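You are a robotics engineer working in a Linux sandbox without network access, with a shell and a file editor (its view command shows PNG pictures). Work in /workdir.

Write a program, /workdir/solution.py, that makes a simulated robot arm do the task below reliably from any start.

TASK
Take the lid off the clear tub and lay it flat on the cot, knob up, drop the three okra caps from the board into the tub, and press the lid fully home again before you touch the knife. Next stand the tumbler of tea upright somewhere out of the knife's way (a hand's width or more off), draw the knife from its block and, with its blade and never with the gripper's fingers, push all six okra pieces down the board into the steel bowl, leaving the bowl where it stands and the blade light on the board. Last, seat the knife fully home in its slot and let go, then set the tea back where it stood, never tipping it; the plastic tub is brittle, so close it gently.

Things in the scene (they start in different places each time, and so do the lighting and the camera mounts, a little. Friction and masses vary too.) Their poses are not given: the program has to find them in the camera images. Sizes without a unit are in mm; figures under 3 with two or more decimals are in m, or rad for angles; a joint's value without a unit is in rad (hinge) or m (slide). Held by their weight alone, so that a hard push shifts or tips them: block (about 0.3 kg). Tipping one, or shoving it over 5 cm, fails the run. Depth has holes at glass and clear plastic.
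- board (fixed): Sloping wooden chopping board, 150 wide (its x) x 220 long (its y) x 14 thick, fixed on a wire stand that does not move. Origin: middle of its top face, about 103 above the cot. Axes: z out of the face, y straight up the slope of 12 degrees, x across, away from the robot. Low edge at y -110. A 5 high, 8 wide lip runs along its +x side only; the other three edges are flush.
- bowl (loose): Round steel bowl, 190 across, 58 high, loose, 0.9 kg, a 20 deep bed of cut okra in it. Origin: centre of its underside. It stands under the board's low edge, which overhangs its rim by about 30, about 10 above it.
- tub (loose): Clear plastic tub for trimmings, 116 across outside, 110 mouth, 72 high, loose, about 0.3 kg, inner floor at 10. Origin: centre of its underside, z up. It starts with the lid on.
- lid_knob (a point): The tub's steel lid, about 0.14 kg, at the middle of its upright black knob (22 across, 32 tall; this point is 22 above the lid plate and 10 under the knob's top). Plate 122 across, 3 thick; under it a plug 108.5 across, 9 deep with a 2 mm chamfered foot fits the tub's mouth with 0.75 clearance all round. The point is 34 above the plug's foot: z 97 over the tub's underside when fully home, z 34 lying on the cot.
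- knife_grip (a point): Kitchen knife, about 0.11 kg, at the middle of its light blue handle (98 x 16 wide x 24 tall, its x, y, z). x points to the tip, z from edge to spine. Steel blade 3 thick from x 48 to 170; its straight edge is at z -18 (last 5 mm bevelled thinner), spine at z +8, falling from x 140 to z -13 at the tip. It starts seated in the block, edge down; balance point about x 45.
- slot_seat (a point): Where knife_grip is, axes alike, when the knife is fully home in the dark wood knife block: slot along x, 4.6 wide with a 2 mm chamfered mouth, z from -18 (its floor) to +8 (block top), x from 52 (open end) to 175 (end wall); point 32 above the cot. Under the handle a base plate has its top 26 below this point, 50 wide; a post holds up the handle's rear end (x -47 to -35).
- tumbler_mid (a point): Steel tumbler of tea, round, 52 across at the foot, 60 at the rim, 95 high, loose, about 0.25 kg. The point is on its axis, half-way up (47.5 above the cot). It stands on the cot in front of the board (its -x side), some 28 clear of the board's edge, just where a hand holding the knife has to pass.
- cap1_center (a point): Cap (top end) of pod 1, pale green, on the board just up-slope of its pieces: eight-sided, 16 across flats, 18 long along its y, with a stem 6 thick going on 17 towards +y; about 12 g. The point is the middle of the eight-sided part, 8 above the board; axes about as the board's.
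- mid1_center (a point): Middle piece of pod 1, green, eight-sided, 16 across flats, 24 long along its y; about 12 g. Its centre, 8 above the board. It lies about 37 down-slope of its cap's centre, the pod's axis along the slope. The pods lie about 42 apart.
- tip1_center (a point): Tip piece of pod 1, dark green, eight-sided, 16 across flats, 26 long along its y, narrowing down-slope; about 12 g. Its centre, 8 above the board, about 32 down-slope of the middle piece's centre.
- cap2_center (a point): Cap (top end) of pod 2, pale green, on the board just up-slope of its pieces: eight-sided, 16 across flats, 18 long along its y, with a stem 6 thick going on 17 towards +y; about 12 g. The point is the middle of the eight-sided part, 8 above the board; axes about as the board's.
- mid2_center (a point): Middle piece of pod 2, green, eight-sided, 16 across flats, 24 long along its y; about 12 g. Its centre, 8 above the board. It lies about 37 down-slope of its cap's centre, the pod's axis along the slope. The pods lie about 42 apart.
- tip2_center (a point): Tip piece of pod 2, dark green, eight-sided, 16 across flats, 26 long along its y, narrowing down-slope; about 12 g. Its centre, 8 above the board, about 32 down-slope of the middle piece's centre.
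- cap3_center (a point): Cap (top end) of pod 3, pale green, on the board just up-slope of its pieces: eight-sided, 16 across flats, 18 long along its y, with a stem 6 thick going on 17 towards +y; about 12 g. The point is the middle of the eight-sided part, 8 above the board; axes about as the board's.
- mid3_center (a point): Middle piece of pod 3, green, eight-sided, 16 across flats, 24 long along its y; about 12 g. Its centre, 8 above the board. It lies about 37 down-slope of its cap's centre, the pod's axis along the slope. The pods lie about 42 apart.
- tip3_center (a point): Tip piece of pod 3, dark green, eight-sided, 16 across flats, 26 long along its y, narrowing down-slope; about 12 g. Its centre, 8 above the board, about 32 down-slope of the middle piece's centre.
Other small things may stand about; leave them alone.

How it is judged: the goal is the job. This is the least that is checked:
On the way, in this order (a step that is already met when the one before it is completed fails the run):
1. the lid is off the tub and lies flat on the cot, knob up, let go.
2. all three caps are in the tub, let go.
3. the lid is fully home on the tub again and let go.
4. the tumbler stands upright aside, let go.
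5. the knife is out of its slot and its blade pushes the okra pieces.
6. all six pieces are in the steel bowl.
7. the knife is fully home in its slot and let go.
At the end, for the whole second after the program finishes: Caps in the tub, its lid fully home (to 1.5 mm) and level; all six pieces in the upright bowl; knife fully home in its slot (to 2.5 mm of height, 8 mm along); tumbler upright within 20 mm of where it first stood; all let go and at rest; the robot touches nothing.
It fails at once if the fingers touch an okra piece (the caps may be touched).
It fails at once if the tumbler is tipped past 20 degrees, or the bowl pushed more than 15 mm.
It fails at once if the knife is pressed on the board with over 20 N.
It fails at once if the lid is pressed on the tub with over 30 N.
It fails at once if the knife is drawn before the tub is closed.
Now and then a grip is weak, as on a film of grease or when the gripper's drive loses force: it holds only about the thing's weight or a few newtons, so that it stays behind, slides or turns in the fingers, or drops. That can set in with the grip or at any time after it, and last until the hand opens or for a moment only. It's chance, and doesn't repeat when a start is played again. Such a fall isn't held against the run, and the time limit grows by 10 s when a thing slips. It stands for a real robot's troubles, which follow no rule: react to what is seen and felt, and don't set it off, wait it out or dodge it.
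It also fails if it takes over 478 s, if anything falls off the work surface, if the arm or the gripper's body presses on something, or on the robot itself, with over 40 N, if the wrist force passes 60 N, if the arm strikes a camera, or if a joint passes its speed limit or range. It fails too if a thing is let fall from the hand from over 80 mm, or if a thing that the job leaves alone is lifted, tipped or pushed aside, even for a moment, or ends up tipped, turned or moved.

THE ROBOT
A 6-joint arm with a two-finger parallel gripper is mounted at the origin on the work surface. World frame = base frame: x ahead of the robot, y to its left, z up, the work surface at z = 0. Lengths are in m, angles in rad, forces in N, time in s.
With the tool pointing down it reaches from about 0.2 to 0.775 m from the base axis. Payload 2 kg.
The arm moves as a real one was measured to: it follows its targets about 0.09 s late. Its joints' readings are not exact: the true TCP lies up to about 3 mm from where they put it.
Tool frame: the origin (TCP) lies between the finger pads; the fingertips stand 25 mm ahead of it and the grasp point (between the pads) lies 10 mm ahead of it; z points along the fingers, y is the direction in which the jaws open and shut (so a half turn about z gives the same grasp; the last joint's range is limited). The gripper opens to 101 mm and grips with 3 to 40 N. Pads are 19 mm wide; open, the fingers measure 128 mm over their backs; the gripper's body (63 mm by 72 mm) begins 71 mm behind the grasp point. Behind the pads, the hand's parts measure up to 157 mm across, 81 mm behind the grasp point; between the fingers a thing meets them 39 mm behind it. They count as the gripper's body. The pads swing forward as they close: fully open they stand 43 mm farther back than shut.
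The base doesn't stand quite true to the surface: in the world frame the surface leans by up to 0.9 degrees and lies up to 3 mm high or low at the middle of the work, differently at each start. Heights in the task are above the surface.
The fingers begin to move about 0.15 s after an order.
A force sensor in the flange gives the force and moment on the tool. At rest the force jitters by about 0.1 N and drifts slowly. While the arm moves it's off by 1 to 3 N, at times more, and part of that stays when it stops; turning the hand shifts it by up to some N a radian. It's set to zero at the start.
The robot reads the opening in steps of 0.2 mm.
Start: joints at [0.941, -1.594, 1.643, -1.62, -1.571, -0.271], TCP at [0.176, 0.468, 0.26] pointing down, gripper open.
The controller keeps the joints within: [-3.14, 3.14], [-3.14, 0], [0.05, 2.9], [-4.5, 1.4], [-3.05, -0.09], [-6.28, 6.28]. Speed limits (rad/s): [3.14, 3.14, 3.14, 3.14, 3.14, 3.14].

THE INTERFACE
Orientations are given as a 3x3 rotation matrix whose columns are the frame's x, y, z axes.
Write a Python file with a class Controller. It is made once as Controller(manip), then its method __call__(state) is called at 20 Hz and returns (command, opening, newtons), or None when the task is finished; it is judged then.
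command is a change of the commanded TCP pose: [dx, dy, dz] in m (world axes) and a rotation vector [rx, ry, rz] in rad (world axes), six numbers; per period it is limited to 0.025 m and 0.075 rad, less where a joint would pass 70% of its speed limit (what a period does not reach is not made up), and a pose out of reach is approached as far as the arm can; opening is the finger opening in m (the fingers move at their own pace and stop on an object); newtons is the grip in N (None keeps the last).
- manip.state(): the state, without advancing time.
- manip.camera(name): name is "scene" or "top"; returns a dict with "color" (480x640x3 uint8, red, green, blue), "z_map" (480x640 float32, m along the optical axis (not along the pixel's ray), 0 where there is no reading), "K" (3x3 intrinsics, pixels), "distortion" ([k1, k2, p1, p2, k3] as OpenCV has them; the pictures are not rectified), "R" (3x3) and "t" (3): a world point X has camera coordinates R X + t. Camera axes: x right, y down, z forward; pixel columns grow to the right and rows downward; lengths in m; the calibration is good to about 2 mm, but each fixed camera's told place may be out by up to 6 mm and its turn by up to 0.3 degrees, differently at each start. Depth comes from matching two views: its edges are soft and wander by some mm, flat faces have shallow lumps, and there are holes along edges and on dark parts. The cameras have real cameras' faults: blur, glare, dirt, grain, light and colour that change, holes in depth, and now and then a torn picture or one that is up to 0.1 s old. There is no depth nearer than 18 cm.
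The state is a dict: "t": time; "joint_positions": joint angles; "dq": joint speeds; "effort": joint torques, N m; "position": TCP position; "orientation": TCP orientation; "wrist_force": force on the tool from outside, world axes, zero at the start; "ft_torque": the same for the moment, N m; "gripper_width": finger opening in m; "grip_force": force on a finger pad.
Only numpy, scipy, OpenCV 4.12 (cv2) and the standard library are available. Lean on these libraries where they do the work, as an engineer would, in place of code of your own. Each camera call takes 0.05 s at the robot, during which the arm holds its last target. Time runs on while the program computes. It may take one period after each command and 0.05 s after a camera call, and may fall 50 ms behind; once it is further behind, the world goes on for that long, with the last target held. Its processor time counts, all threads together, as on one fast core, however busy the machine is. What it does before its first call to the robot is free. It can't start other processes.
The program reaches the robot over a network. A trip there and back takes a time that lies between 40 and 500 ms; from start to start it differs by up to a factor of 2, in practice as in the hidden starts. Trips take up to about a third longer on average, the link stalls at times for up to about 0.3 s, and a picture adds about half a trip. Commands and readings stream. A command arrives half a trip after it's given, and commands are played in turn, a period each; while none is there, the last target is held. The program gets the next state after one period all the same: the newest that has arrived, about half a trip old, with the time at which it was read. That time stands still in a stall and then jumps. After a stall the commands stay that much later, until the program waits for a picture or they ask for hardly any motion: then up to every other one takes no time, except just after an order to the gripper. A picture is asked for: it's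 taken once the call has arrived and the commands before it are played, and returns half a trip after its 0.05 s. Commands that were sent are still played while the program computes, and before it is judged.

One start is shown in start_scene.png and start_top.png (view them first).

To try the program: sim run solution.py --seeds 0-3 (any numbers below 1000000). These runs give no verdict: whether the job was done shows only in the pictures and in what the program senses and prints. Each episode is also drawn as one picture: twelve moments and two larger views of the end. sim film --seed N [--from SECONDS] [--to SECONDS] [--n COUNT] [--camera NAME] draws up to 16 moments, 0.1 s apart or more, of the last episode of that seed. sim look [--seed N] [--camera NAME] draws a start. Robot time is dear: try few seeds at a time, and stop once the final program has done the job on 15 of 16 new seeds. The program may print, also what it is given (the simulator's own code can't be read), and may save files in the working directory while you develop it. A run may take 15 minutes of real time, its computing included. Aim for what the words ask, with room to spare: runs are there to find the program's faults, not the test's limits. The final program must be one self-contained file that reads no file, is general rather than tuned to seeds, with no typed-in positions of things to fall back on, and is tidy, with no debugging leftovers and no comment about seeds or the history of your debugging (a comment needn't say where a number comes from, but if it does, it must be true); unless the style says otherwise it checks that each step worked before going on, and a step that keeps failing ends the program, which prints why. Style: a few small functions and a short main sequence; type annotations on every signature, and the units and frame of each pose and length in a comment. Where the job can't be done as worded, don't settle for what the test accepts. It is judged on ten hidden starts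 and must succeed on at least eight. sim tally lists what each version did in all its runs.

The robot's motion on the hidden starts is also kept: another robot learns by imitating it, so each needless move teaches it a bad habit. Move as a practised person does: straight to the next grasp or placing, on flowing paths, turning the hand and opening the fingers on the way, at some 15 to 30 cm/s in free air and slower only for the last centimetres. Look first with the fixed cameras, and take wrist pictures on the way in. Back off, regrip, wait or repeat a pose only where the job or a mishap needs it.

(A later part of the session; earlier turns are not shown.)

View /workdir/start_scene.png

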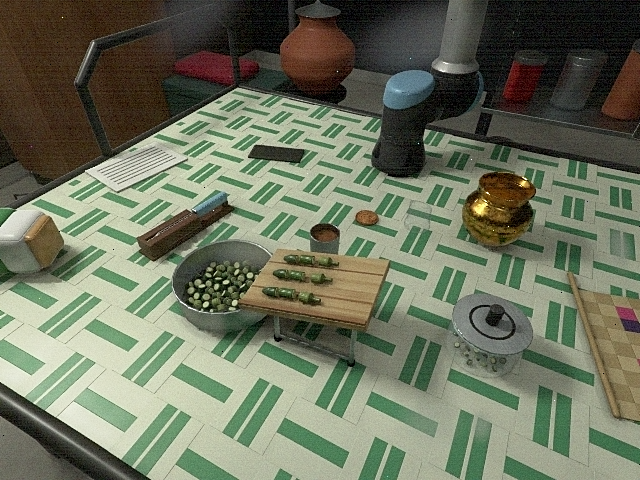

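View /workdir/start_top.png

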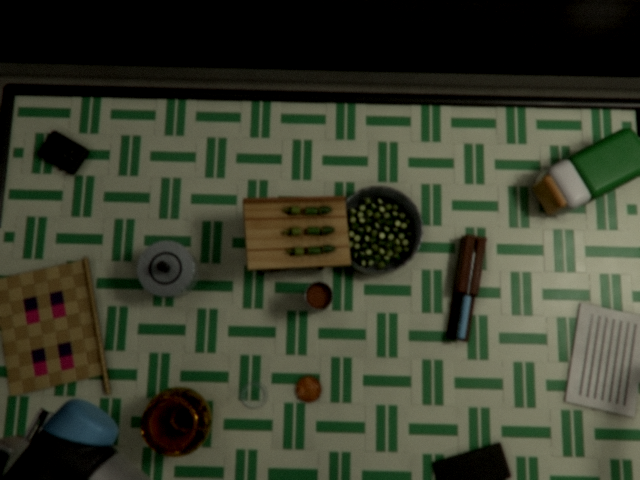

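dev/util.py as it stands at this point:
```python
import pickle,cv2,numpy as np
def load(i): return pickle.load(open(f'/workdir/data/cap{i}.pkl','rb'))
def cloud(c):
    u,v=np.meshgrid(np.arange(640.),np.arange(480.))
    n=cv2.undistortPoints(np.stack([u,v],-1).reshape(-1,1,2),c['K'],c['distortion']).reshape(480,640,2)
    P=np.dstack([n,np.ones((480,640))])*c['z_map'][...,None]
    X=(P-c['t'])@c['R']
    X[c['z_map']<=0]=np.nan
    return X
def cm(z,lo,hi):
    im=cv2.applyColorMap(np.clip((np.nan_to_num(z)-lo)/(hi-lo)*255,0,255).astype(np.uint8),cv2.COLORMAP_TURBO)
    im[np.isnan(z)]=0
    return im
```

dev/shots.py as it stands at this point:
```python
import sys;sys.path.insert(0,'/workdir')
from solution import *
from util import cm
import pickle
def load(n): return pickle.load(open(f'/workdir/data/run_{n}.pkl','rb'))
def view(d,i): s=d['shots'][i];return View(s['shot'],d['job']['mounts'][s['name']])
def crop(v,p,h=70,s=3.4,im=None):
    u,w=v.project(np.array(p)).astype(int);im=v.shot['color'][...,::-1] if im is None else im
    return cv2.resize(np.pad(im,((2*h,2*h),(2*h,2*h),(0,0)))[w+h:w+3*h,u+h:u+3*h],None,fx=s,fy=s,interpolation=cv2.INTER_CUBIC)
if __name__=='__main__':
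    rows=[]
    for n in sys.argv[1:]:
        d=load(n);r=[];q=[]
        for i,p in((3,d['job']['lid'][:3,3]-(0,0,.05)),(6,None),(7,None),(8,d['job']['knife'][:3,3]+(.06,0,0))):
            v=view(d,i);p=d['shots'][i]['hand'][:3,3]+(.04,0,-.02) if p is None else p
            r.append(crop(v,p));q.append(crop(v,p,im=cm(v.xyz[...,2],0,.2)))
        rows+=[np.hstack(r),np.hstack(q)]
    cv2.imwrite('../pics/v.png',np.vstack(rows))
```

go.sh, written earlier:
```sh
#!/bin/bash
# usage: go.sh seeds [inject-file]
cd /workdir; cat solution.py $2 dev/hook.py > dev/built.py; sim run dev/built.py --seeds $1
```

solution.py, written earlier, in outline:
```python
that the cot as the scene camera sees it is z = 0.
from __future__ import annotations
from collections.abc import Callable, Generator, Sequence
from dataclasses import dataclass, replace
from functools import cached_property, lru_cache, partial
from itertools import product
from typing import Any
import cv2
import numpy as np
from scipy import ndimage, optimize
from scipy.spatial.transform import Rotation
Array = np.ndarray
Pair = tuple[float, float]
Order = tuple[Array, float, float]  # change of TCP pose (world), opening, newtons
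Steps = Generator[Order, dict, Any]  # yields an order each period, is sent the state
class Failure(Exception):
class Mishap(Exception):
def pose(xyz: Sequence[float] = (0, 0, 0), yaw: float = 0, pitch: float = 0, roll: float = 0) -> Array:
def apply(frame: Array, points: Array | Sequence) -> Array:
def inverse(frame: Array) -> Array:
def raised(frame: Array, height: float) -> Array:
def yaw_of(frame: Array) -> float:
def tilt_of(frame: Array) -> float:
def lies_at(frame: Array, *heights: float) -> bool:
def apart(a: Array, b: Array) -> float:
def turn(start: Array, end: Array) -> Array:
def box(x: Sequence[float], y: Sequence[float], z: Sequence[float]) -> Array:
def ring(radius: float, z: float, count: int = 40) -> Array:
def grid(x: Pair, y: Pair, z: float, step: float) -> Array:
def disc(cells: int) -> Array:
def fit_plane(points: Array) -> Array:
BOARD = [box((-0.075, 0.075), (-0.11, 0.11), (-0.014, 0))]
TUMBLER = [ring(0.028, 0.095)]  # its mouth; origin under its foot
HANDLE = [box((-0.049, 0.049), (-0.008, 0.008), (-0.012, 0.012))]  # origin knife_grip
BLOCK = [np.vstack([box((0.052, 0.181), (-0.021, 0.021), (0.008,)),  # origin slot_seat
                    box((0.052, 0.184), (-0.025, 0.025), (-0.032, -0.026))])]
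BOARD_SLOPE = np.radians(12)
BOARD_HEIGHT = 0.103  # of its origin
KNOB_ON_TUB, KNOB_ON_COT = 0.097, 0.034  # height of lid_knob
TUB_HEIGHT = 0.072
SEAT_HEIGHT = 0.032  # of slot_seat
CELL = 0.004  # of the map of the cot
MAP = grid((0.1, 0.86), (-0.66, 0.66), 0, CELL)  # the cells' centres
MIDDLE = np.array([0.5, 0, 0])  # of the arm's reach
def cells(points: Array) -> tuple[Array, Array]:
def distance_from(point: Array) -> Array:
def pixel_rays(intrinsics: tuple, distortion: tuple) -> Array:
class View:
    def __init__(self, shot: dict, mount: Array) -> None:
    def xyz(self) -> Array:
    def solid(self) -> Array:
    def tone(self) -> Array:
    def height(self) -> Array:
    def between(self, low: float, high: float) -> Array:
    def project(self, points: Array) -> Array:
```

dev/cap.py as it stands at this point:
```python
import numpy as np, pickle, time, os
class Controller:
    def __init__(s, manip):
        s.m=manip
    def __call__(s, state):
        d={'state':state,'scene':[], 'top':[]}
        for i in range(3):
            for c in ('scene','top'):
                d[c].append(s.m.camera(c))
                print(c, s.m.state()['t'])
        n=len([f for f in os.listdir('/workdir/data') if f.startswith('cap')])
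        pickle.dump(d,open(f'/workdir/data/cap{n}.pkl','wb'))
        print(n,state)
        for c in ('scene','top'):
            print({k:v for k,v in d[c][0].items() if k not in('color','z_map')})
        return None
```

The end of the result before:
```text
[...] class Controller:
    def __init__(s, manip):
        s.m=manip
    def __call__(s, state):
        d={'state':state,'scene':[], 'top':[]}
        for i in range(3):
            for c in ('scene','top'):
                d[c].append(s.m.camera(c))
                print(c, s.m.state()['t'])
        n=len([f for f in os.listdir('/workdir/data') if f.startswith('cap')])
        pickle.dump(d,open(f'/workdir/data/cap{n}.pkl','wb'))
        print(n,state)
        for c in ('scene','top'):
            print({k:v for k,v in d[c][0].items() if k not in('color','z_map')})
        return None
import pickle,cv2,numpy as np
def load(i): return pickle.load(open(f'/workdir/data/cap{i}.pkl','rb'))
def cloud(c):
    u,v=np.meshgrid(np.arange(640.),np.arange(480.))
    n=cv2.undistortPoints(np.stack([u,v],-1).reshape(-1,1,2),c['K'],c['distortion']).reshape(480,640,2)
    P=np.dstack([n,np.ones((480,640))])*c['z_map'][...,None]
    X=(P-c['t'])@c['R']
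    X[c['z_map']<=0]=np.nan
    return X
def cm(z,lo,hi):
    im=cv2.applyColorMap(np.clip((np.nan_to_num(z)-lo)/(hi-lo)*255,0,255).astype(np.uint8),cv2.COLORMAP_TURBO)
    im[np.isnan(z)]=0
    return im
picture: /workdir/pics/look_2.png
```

```bash
cd /workdir; sed -i '/print/d' dev/cap.py; sed -i "s/        return None/        print(n)\n        return None/" dev/cap.py; sed -i 's/range(3)/range(2)/' dev/cap.py; for s in 100 103; do sim run dev/cap.py --seeds $s | grep -A1 printed; done; python3 - <<'EOF'
s=open('dev/cap.py').read()
s=s.replace("n=len([f for f in os.listdir('/workdir/data') if f.startswith('cap')])","n=1000+int(abs(d['top'][0]['t'][0])*1e6)%9000")
open('dev/cap.py','w').write(s)
EOF
time sim run dev/cap.py --seeds 104-131 | grep -v -e drawn -e peaks -e printed | paste - - | cut -c1-90; ls data
cat > dev/injC.py <<'EOF'
TRIES=2
EOF
dev/go.sh 100 dev/injC.py
```

```text
  printed:
    Traceback (most recent call last):
  printed:
    Traceback (most recent call last):
seed 104: stopped at 0.00 s: the program stopped with an error, or used up its computing t
      File "/workdir/dev/cap.py", line 13	        print(n)
        ^^^^^	    IndentationError: expected an indented block after 'for' statement on li
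seed 105: stopped at 0.00 s: the program stopped with an error, or used up its computing t
      File "/workdir/dev/cap.py", line 13	        print(n)
        ^^^^^	    IndentationError: expected an indented block after 'for' statement on li
seed 106: stopped at 0.00 s: the program stopped with an error, or used up its computing t
      File "/workdir/dev/cap.py", line 13	        print(n)
        ^^^^^	    IndentationError: expected an indented block after 'for' statement on li
seed 107: stopped at 0.00 s: the program stopped with an error, or used up its computing t
      File "/workdir/dev/cap.py", line 13	        print(n)
        ^^^^^	    IndentationError: expected an indented block after 'for' statement on li
seed 108: stopped at 0.00 s: the program stopped with an error, or used up its computing t
      File "/workdir/dev/cap.py", line 13	        print(n)
        ^^^^^	    IndentationError: expected an indented block after 'for' statement on li
seed 109: stopped at 0.00 s: the program stopped with an error, or used up its computing t
      File "/workdir/dev/cap.py", line 13	        print(n)
        ^^^^^	    IndentationError: expected an indented block after 'for' statement on li
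seed 110: stopped at 0.00 s: the program stopped with an error, or used up its computing t
      File "/workdir/dev/cap.py", line 13	        print(n)
        ^^^^^	    IndentationError: expected an indented block after 'for' statement on li
seed 111: stopped at 0.00 s: the program stopped with an error, or used up its computing t
      File "/workdir/dev/cap.py", line 13	        print(n)
        ^^^^^	    IndentationError: expected an indented block after 'for' statement on li
seed 112: stopped at 0.00 s: the program stopped with an error, or used up its computing t
      File "/workdir/dev/cap.py", line 13	        print(n)
        ^^^^^	    IndentationError: expected an indented block after 'for' statement on li
seed 113: stopped at 0.00 s: the program stopped with an error, or used up its computing t
      File "/workdir/dev/cap.py", line 13	        print(n)
        ^^^^^	    IndentationError: expected an indented block after 'for' statement on li
seed 114: stopped at 0.00 s: the program stopped with an error, or used up its computing t
      File "/workdir/dev/cap.py", line 13	        print(n)
        ^^^^^	    IndentationError: expected an indented block after 'for' statement on li
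seed 115: stopped at 0.00 s: the program stopped with an error, or used up its computing t
      File "/workdir/dev/cap.py", line 13	        print(n)
        ^^^^^	    IndentationError: expected an indented block after 'for' statement on li
seed 116: stopped at 0.00 s: the program stopped with an error, or used up its computing t
      File "/workdir/dev/cap.py", line 13	        print(n)
        ^^^^^	    IndentationError: expected an indented block after 'for' statement on li
seed 117: stopped at 0.00 s: the program stopped with an error, or used up its computing t
      File "/workdir/dev/cap.py", line 13	        print(n)
        ^^^^^	    IndentationError: expected an indented block after 'for' statement on li
seed 118: stopped at 0.00 s: the program stopped with an error, or used up its computing t
      File "/workdir/dev/cap.py", line 13	        print(n)
        ^^^^^	    IndentationError: expected an indented block after 'for' statement on li
seed 119: stopped at 0.00 s: the program stopped with an error, or used up its computing t
      File "/workdir/dev/cap.py", line 13	        print(n)
        ^^^^^	    IndentationError: expected an indented block after 'for' statement on li
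seed 120: stopped at 0.00 s: the program stopped with an error, or used up its computing t
      File "/workdir/dev/cap.py", line 13	        print(n)
        ^^^^^	    IndentationError: expected an indented block after 'for' statement on li
seed 121: stopped at 0.00 s: the program stopped with an error, or used up its computing t
      File "/workdir/dev/cap.py", line 13	        print(n)
        ^^^^^	    IndentationError: expected an indented block after 'for' statement on li
seed 122: stopped at 0.00 s: the program stopped with an error, or used up its computing t
      File "/workdir/dev/cap.py", line 13	        print(n)
        ^^^^^	    IndentationError: expected an indented block after 'for' statement on li
seed 123: stopped at 0.00 s: the program stopped with an error, or used up its computing t
      File "/workdir/dev/cap.py", line 13	        print(n)
        ^^^^^	    IndentationError: expected an indented block after 'for' statement on li
seed 124: stopped at 0.00 s: the program stopped with an error, or used up its computing t
      File "/workdir/dev/cap.py", line 13	        print(n)
        ^^^^^	    IndentationError: expected an indented block after 'for' statement on li
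seed 125: stopped at 0.00 s: the program stopped with an error, or used up its computing t
      File "/workdir/dev/cap.py", line 13	        print(n)
        ^^^^^	    IndentationError: expected an indented block after 'for' statement on li
seed 126: stopped at 0.00 s: the program stopped with an error, or used up its computing t
      File "/workdir/dev/cap.py", line 13	        print(n)
        ^^^^^	    IndentationError: expected an indented block after 'for' statement on li
seed 127: stopped at 0.00 s: the program stopped with an error, or used up its computing t
      File "/workdir/dev/cap.py", line 13	        print(n)
        ^^^^^	    IndentationError: expected an indented block after 'for' statement on li
seed 128: stopped at 0.00 s: the program stopped with an error, or used up its computing t
      File "/workdir/dev/cap.py", line 13	        print(n)
        ^^^^^	    IndentationError: expected an indented block after 'for' statement on li
seed 129: stopped at 0.00 s: the program stopped with an error, or used up its computing t
      File "/workdir/dev/cap.py", line 13	        print(n)
        ^^^^^	    IndentationError: expected an indented block after 'for' statement on li
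seed 130: stopped at 0.00 s: the program stopped with an error, or used up its computing t
      File "/workdir/dev/cap.py", line 13	        print(n)
        ^^^^^	    IndentationError: expected an indented block after 'for' statement on li
seed 131: stopped at 0.00 s: the program stopped with an error, or used up its computing t
      File "/workdir/dev/cap.py", line 13	        print(n)
        ^^^^^	    IndentationError: expected an indented block after 'for' statement on li
28 run	
cap0.pkl
cap1.pkl
cap10.pkl
cap11.pkl
cap2.pkl
cap3.pkl
cap4.pkl
cap5.pkl
cap6.pkl
cap7.pkl
cap8.pkl
cap9.pkl
e2_5008.pkl
e2_5432.pkl
e2_5448.pkl
exp0.pkl
out1.txt
run_0549.pkl
run_1741.pkl
run_1777.pkl
run_3009.pkl
run_3672.pkl
run_4066.pkl
run_4705.pkl
run_7181.pkl
run_7526.pkl
run_9786.pkl
seed 100: ran (22.76 s, 0.39 s of it while the program computed)
  peaks (forces smoothed over 0.04 s; joint_speed as a share of its limit): {'wrist_N': 15.32, 'joint_speed': 0.27}
  printed:
    Trying to lay the lid aside: the lid is not where it should be
    Trying to lay the lid aside: the lid is not where it should be
    Stopped: could not lay the lid aside in 2 tries
    run_7967
seed 100 drawn, picture: /workdir/pics/film_71_100.png
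1 run

real	0m34.783s
user	0m0.059s
sys	0m0.028s
```

```bash
cd /workdir; cat > dev/cap.py <<'EOF'
import pickle
class Controller:
    def __init__(s, manip):
        s.m=manip
    def __call__(s, state):
        d={'state':state,'scene':[], 'top':[]}
        for i in range(2):
            for c in ('scene','top'):
                d[c].append(s.m.camera(c))
        n=1000+int(abs(d['top'][0]['t'][0])*1e6)%9000
        pickle.dump(d,open(f'/workdir/data/cap{n}.pkl','wb'))
        print(n)
        return None
EOF
python3 -m py_compile dev/cap.py && sim run dev/cap.py --seeds 103 | tee /tmp/o && grep -q "ran (" /tmp/o && sim run dev/cap.py --seeds 104-127 | grep -v -e drawn -e peaks -e printed | paste - - | cut -c1-90
```

```text
seed 103: ran (3.11 s)
  peaks (forces smoothed over 0.04 s; joint_speed as a share of its limit): {'wrist_N': 0.03, 'joint_speed': 0.0}
  printed:
    7940
1 run
seed 104: ran (4.1 s)	    4901
seed 105: ran (3.07 s)	    3599
seed 106: ran (3.18 s)	    3535
seed 107: ran (4.26 s)	    2021
seed 108: ran (4.11 s)	    5317
seed 109: ran (3.08 s)	    5773
seed 110: ran (4.23 s)	    3277
seed 111: ran (3.07 s)	    2506
seed 112: ran (3.24 s)	    9046
seed 113: ran (4.23 s)	    5947
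seed 114: ran (3.71 s)	    4485
seed 115: ran (4.2 s)	    8285
seed 116: ran (3.3 s)	    2085
seed 117: ran (4.24 s)	    7026
seed 118: ran (4.05 s)	    3348
seed 119: ran (3.13 s)	    5346
seed 120: ran (3.08 s)	    1525
seed 121: ran (3.93 s)	    2462
seed 122: ran (3.52 s)	    6733
seed 123: ran (3.68 s)	    4327
seed 124: ran (3.3 s)	    9369
seed 125: ran (2.97 s)	    2265
seed 126: ran (3.06 s)	    2424
seed 127: ran (3.1 s)	    1216
24 run
```

```bash
cd /workdir/dev; cat > t15.py <<'EOF'
import sys;sys.path.insert(0,'/workdir')
from solution import *
import solution as S
from util import load,cm
from shots import crop
import traceback,glob,re
np.set_printoptions(precision=1,suppress=True,linewidth=200)
IDS=sorted(int(re.findall(r'\d+',f)[-1]) for f in glob.glob('/workdir/data/cap*.pkl'))
class M:
    def __init__(s,d,k): s.d=d;s.k=k
    def camera(s,n): return s.d[n][s.k]
if __name__=='__main__':
  mm=cv2.minMaxLoc;sc=[]
  def spy(m): r=mm(m);sc.append(round(r[1],2));return r
  cv2.minMaxLoc=spy
  tiles=[]
  for i in IDS:
    d=load(i)
    for k in range(2):
        sc.clear()
        try: j=Job(Robot(M(d,k),d['state']))
        except Exception as e: print(i,k,'FAIL',repr(e),sc[1:],traceback.extract_tb(e.__traceback__)[1].line);j=None;continue
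        f=lambda T:np.r_[T[:2,3]*1e3,np.degrees(yaw_of(T))]
        print(i,f(j.tub)[:2],sc[1:],f(j.seat),np.array([apply(inverse(j.board),c.pose[:3,3])[:2] for c in j.caps]).ravel()*1e3,f(j.tea_home)[:2],f(j.lid_rest)[:2],f(j.tea_aside)[:2])
EOF
python3 t15.py
```

```text
0 [500.8 342.4] [0.7, 0.75] [ 407.5 -317.4   -4.9] [-39.4   9.7  -1.5   5.7  40.2   8.6] [476.5  37.6] [464. 180.] [364. 192.]
0 [500.7 342.7] [0.7, 0.76] [ 407.5 -317.3   -4.9] [-39.4   9.9  -1.2   5.7  40.4   8.4] [476.5  37.7] [456. 180.] [364. 192.]
1 [521.4 327.6] [0.72, 0.72] [ 413.3 -305.3   -7.3] [-39.6   9.1   0.7  13.1  44.1   9.4] [489.1  52.6] [448. 196.] [364. 196.]
1 [521.4 327.6] [0.71, 0.72] [ 413.5 -305.3   -7.4] [-39.5   9.1   0.7  13.1  44.2  10.2] [488.7  52.4] [380. 380.] [364. 196.]
2 [525.4 327.4] [0.64, 0.76] [ 439.2 -358.5    4.5] [-38.8   6.4  -0.8   9.5  44.    8.5] [450.4  37. ] [380. 284.] [444. 204.]
2 [525.2 327.1] [0.64, 0.76] [ 439.1 -358.5    4.4] [-38.9   6.5  -0.8  10.3  43.8   9.1] [450.4  37.2] [376. 292.] [440. 204.]
3 [ 544.  -352.5] [0.5, 0.41] [413.6 337.2  -6.8] [-43.9   8.9  -3.1  11.2  43.9   7.3] [480.5  62.3] [ 420. -264.] [336. -84.]
3 [ 543.9 -352.2] [0.51, 0.41] [413.8 337.3  -6.9] [-43.8   8.1  -3.1  11.3  43.8   7.3] [480.6  62.2] [ 444. -240.] [336. -84.]
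4 [ 544.9 -314.2] [0.62, 0.62] [387.4 334.5  -2.5] [-39.    9.3   3.3  12.3  42.3  11.6] [453.7  30.9] [ 400. -272.] [ 320. -136.]
4 [ 545.  -313.9] [0.62, 0.61] [387.  334.1  -2.4] [-39.    8.3   3.1  11.5  42.   10.5] [453.5  30.9] [ 400. -348.] [ 296. -100.]
5 [ 557.7 -346.5] [0.53, 0.44] [393.5 316.2   4.2] [-39.9  13.9  -2.7  10.9  40.7  12.3] [487.3  49.4] [ 408. -328.] [332. -84.]
5 [ 557.1 -346.8] [0.54, 0.46] [393.5 316.2   4.2] [-39.9  13.1  -3.1  11.   41.1  12.2] [487.3  49.1] [ 408. -348.] [332. -84.]
6 [ 538.9 -317. ] [0.63, 0.59] [392.5 317.2   2.6] [-37.8  12.8  -0.4   9.8  41.3  11.8] [471.2  75.4] [ 392. -364.] [320. -80.]
6 [ 538.9 -316.8] [0.64, 0.58] [392.5 317.    2.7] [-37.8  12.7  -0.3   8.9  41.5  11. ] [471.1  75.3] [ 424. -212.] [320. -80.]
7 [ 555.4 -359.4] [0.54, 0.43] [426.1 291.9   8.3] [-41.2   7.3  -2.7   8.3  40.6  13. ] [475.5  40.4] [ 420. -296.] [312. -96.]
7 [ 555.6 -359.3] [0.52, 0.42] [425.9 291.6   8.4] [-41.5   7.3  -2.7   9.5  40.2  13.3] [475.9  40.4] [ 408. -360.] [312. -96.]
8 [518.5 314.8] [0.69, 0.74] [ 423.2 -357.5    2.7] [-44.    8.1  -3.    4.8  39.8   7. ] [469.6  54.1] [380. 376.] [396. 220.]
8 [518.6 315. ] [0.7, 0.75] [ 422.9 -357.3    2.8] [-44.    7.9  -3.2   4.9  39.5   7. ] [469.5  54. ] [404. 216.] [396. 220.]
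9 [500.8 311.7] [0.68, 0.75] [ 429.8 -334.9   -4.7] [-40.8  13.4   1.1  10.3  40.1   8.4] [490.2  23.5] [440. 172.] [404. 188.]
9 [501.  311.6] [0.68, 0.75] [ 430.1 -334.8   -4.9] [-40.7  15.7   1.4  10.5  40.    8.4] [489.9  23.5] [452. 168.] [404. 192.]
10 [ 552.9 -335.6] [0.54, 0.44] [404.6 316.3   7.7] [-40.8  12.3  -2.    7.4  38.4  10.5] [453.3  66.9] [ 416. -272.] [ 292. -108.]
10 [ 552.5 -335.8] [0.55, 0.44] [404.6 316.3   7.7] [-40.6  11.7  -2.1   6.7  38.5   9.9] [453.4  66.9] [ 404. -308.] [ 292. -108.]
11 [ 557.6 -349.1] [0.44, 0.26] [399.8 354.4  -8.4] [-41.4   9.9  -1.9  12.1  39.4   7.2] [497.   56.6] [ 416. -296.] [324. -84.]
11 [ 557.5 -349.5] [0.45, 0.26] [399.8 354.5  -8.5] [-41.1   9.1  -1.6  12.   39.6   7. ] [496.9  56.7] [ 408. -348.] [324. -84.]
1216 [ 527.  -335.9] [0.61, 0.56] [385.  355.1  -2.9] [-42.7   7.6  -1.4   7.7  40.9   7.9] [452.1 -13.9] [ 352. -340.] [296. -96.]
1216 [ 527. -336.] [0.6, 0.56] [385.  355.2  -2.9] [-42.7   7.5  -1.4   7.7  40.8   8.3] [452.1 -13.9] [ 408. -464.] [296. -96.]
1525 [ 534.3 -337.6] [0.56, 0.43] [405.7 340.2  -8.6] [-42.8   9.5   2.4  10.3  39.4   9.2] [495.5  -3.6] [ 396. -280.] [328. -84.]
1525 [ 534.6 -337.4] [0.57, 0.43] [406.4 340.3  -8.5] [-42.4  12.    2.3  10.1  39.6  10. ] [495.3  -3.7] [ 416. -244.] [328. -84.]
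2021 [511.9 308.6] [0.7, 0.76] [ 442.7 -337.6   -9.1] [-45.5   7.1  -1.1   7.9  42.2  13. ] [480.7   9.1] [440. 176.] [408. 200.]
2021 [511.9 308.6] [0.7, 0.76] [ 442.9 -337.6   -9.1] [-45.3   7.3  -0.9   8.   42.4  12.9] [480.8   9.2] [404. 200.] [408. 200.]
2085 [ 527. -326.] [0.6, 0.53] [385.1 341.7   2.6] [-41.4   9.5   0.2  11.6  43.1  10. ] [451.1  43.9] [ 420. -196.] [308. -88.]
2085 [ 527.2 -325.7] [0.6, 0.53] [385.  341.6   2.6] [-41.2   9.5   0.2  11.6  43.   10.6] [451.2  43.8] [ 420. -196.] [308. -88.]
2265 [ 519.1 -354. ] [0.65, 0.61] [411.8 308.2   3.6] [-43.5  13.2   1.1  12.2  41.3  12.3] [485.3  52.6] [ 432. -228.] [320. -88.]
2265 [ 518.9 -354.5] [0.66, 0.61] [412.  308.2   3.6] [-43.7  13.1   1.   12.2  41.1  11.4] [485.3  52.5] [ 436. -228.] [320. -88.]
2424 [ 534.  -350.6] [0.61, 0.52] [387.7 320.6  -0.5] [-39.3  10.4  -0.6   6.2  44.6   9.6] [453.7  58.1] [ 432. -240.] [312. -84.]
2424 [ 533.9 -350.8] [0.61, 0.52] [387.6 320.6  -0.5] [-39.4  10.5  -0.7   6.3  44.6   9.6] [453.7  58.1] [ 432. -240.] [312. -84.]
2462 [ 539.5 -327.1] [0.61, 0.52] [412.4 347.7   2.4] [-40.2   6.4  -0.6  10.1  41.3  13.9] [475.3   8.6] [ 392. -348.] [316. -84.]
2462 [ 539.3 -327.4] [0.61, 0.52] [412.2 347.7   2.5] [-40.5   8.   -0.5  10.2  41.   14. ] [475.3   8.5] [ 392. -296.] [316. -84.]
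2506 [534.3 313.4] [0.64, 0.7] [ 438.1 -357.     6.3] [-45.6   5.3  -2.9   8.1  38.9   4.1] [452.1   9.5] [428. 204.] [436. 192.]
2506 [534.2 313.1] [0.63, 0.7] [ 437.6 -355.7    5.9] [-45.8   6.4  -3.    9.5  38.4   5.7] [451.6   9.7] [436. 200.] [436. 192.]
3277 [515.2 311.9] [0.68, 0.77] [ 425.4 -351.1    4.8] [-39.6   8.5  -1.4   3.7  41.5   5.8] [493.3  41.4] [408. 204.] [372. 180.]
3277 [515.5 312. ] [0.68, 0.77] [ 425.8 -351.2    4.9] [-39.7   8.6  -1.5   3.7  41.5   6.2] [493.4  41.6] [392. 224.] [372. 180.]
3348 [ 542.9 -340.7] [0.55, 0.54] [418.2 318.    7.5] [-40.7   6.9   1.    8.9  41.7  11.9] [487.5  79.2] [ 400. -292.] [336. -80.]
3348 [ 542.6 -340.9] [0.56, 0.54] [418.2 318.    7.5] [-40.8   6.9   1.1   9.   41.5  11.5] [487.2  79.3] [ 396. -304.] [332. -80.]
3535 [ 521.6 -329.9] [0.54, 0.4] [381.9 347.6   0.5] [-41.5  11.8   3.    8.4  44.7  12.5] [493.1  16.1] [ 372. -328.] [324. -80.]
3535 [ 521.6 -330. ] [0.53, 0.4] [381.5 347.1   0.7] [-41.5  11.7   2.9   8.2  44.5  12.4] [493.1  15.8] [ 356. -340.] [324. -80.]
3599 [533.4 316. ] [0.72, 0.82] [ 419.  -348.9    2.3] [-41.9  10.    1.5  11.8  43.6   9.9] [477.9  50.7] [392. 368.] [352. 208.]
3599 [533.6 316. ] [0.73, 0.83] [ 419.  -349.1    2.3] [-42.2   9.2   1.3  11.   43.4   9.1] [477.9  50.6] [384. 344.] [348. 204.]
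4327 [513.8 344.5] [0.66, 0.72] [ 425.4 -332.5    6.6] [-39.6  13.9   3.   10.9  41.9  14.8] [477.7  25.6] [468. 200.] [372. 188.]
4327 [514.3 344.1] [0.67, 0.73] [ 426.  -332.7    6.6] [-39.4  13.2   3.3  10.   42.1  13.9] [478.2  25.4] [412. 232.] [372. 188.]
4485 [495.6 338.1] [0.66, 0.75] [ 437.7 -345.8   10.2] [-44.1   7.4  -0.8  11.4  43.3   7.3] [480.4  -0.8] [448. 184.] [424. 192.]
4485 [495.3 338.1] [0.65, 0.75] [ 435.9 -346.8   10.7] [-45.7   7.2  -1.9  11.3  40.5   7.2] [479.8  -0.8] [428. 204.] [448. 196.]
4901 [ 537.6 -345.9] [0.55, 0.39] [406.9 328.2   6.9] [-43.1   7.6   1.1   5.8  41.8   7.3] [488.   84.5] [ 388. -344.] [324. -80.]
4901 [ 537.6 -346. ] [0.54, 0.39] [407.1 328.1   7. ] [-43.1   8.1   1.1   6.2  41.7   7.3] [488.   84.4] [ 388. -332.] [324. -80.]
5317 [ 522.9 -346.1] [0.64, 0.58] [406.  317.2   4.7] [-39.1   8.   -0.8   6.9  41.6  10.7] [482.7  48.1] [ 440. -220.] [324. -80.]
5317 [ 522.6 -345.9] [0.63, 0.58] [405.7 316.9   4.8] [-39.3   8.7  -0.5   7.5  41.2  10.6] [482.6  48.2] [ 428. -228.] [324. -80.]
5346 [540.1 315.3] [0.75, 0.79] [ 411.3 -345.6   -6.1] [-42.4  11.8  -1.3   9.   44.3  11.6] [490.2  57.9] [404. 380.] [360. 196.]
5346 [540.  315.2] [0.75, 0.79] [ 411.4 -345.7   -6.1] [-42.5  11.7  -1.7   8.9  44.2  11.6] [490.2  57.9] [408. 244.] [360. 196.]
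5773 [524.7 344. ] [0.7, 0.76] [ 430.9 -314.2   -1. ] [-40.5   7.8  -2.8   6.6  41.5   4. ] [467.2  54.9] [420. 232.] [352. 212.]
5773 [524.7 344. ] [0.68, 0.76] [ 430.7 -314.1   -1. ] [-40.2   8.   -2.8   6.3  41.8   4. ] [467.1  55. ] [388. 276.] [352. 212.]
5947 [ 544.6 -326.3] [0.51, 0.4] [405.8 336.1  -6.5] [-41.2   8.6  -2.4  10.1  44.6  10.1] [445.   -0.1] [ 396. -304.] [ 296. -112.]
5947 [ 544.4 -326.7] [0.51, 0.4] [406.1 336.   -6.5] [-41.1   8.6  -2.6  10.1  44.6  10.4] [445.2  -0.1] [ 404. -272.] [ 292. -112.]
6733 [ 542.7 -344.7] [0.6, 0.51] [415.8 354.7  -9.2] [-39.4   6.6   0.8   8.5  41.5   9.3] [488.8  44.2] [ 392. -356.] [320. -88.]
6733 [ 543.  -344.8] [0.59, 0.51] [415.8 355.7  -9.6] [-38.7   6.8   1.5   8.6  42.1  10.3] [488.6  44.4] [ 396. -344.] [316. -84.]
7026 [511.7 308.9] [0.71, 0.75] [ 429.3 -333.2   -0.3] [-39.8   6.3  -1.5  11.1  46.2  10.6] [483.7  12.6] [448. 172.] [372. 172.]
7026 [512.2 308.8] [0.72, 0.75] [ 429.4 -333.1   -0.2] [-39.7   6.4  -1.6  10.3  46.3  10.4] [483.9  12.7] [452. 168.] [372. 172.]
7940 0 FAIL Mishap('the lid is not where it should be') [0.47, 0.19] self.tub = fit_lid(views[1:], find_lid(along, views))  # as the pose of lid_knob when home
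7940 1 FAIL Mishap('the lid is not where it should be') [0.47, 0.2] self.tub = fit_lid(views[1:], find_lid(along, views))  # as the pose of lid_knob when home
8285 [ 549.8 -341.4] [0.64, 0.59] [393.1 303.5   9. ] [-41.2   5.    0.1   6.6  39.2   8.3] [484.5  14. ] [ 428. -252.] [332. -84.]
8285 [ 550.2 -341.1] [0.64, 0.59] [393.1 303.5   9. ] [-40.8   6.    0.4   7.4  38.9   8.3] [484.4  13.6] [ 400. -340.] [332. -88.]
9046 [ 545.6 -354.7] [0.65, 0.57] [428.8 324.2  11.2] [-40.8  11.8   1.8  12.7  42.6  10.8] [456.6  82.4] [ 420. -268.] [304. -92.]
9046 [ 545.6 -354.5] [0.64, 0.57] [428.5 324.   11.3] [-40.8  11.2   2.2  12.7  42.8  10.8] [456.7  82.4] [ 416. -276.] [304. -92.]
9369 [ 541.4 -324.8] [0.59, 0.47] [391.9 378.8 -10.1] [-42.    8.1   3.1   9.7  44.6   9.9] [492.5  45.4] [ 464. -172.] [336. -68.]
9369 [ 541.4 -325.1] [0.59, 0.48] [392.1 378.9 -10.2] [-41.9   7.8   3.3   9.1  44.8   9.9] [492.7  45.1] [ 464. -172.] [336. -68.]
```

```bash
cd /workdir/dev; cat > t16.py <<'EOF'
from t15 import *
import shots
def tile(v,g):
    im=v.shot['color'][...,::-1].copy();p=g[:3,3]-(0,0,.022)
    r=v.sample(im,p+grid((-.075,.075),(-.075,.075),0,.0005)).astype(np.float32)
    dz=v.sample(v.xyz,p+grid((-.075,.075),(-.075,.075),0,.0005))[...,2]-p[2]
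    return np.vstack([cv2.resize(crop(v,p,50,3),(300,300)),np.clip(r*1.6,0,255).astype(np.uint8)[:300,:300],cm(dz,-.015,.035)[:300,:300]])
T=[]
for i in (7940,11,4901):
    d=load(i);R=Robot(M(d,0),d['state']);g=find_lid(0,R.first_views);T.append(tile(R.first_views[1],g))
d=shots.load('7967');print(d['job']['lid_rest'][:3,3],d['job']['tub'][:3,3]);T+=[tile(shots.view(d,1),d['job']['tub']),tile(shots.view(d,3),d['job']['lid_rest'])]
d=shots.load('4705');T.append(tile(shots.view(d,4),d['job']['lid_rest']))
cv2.imwrite('../pics/v.png',np.hstack(T))
EOF
python3 t16.py
```

View /workdir/pics/v.png

```text
[ 0.4 -0.4  0. ] [ 0.5 -0.3  0.1]
```

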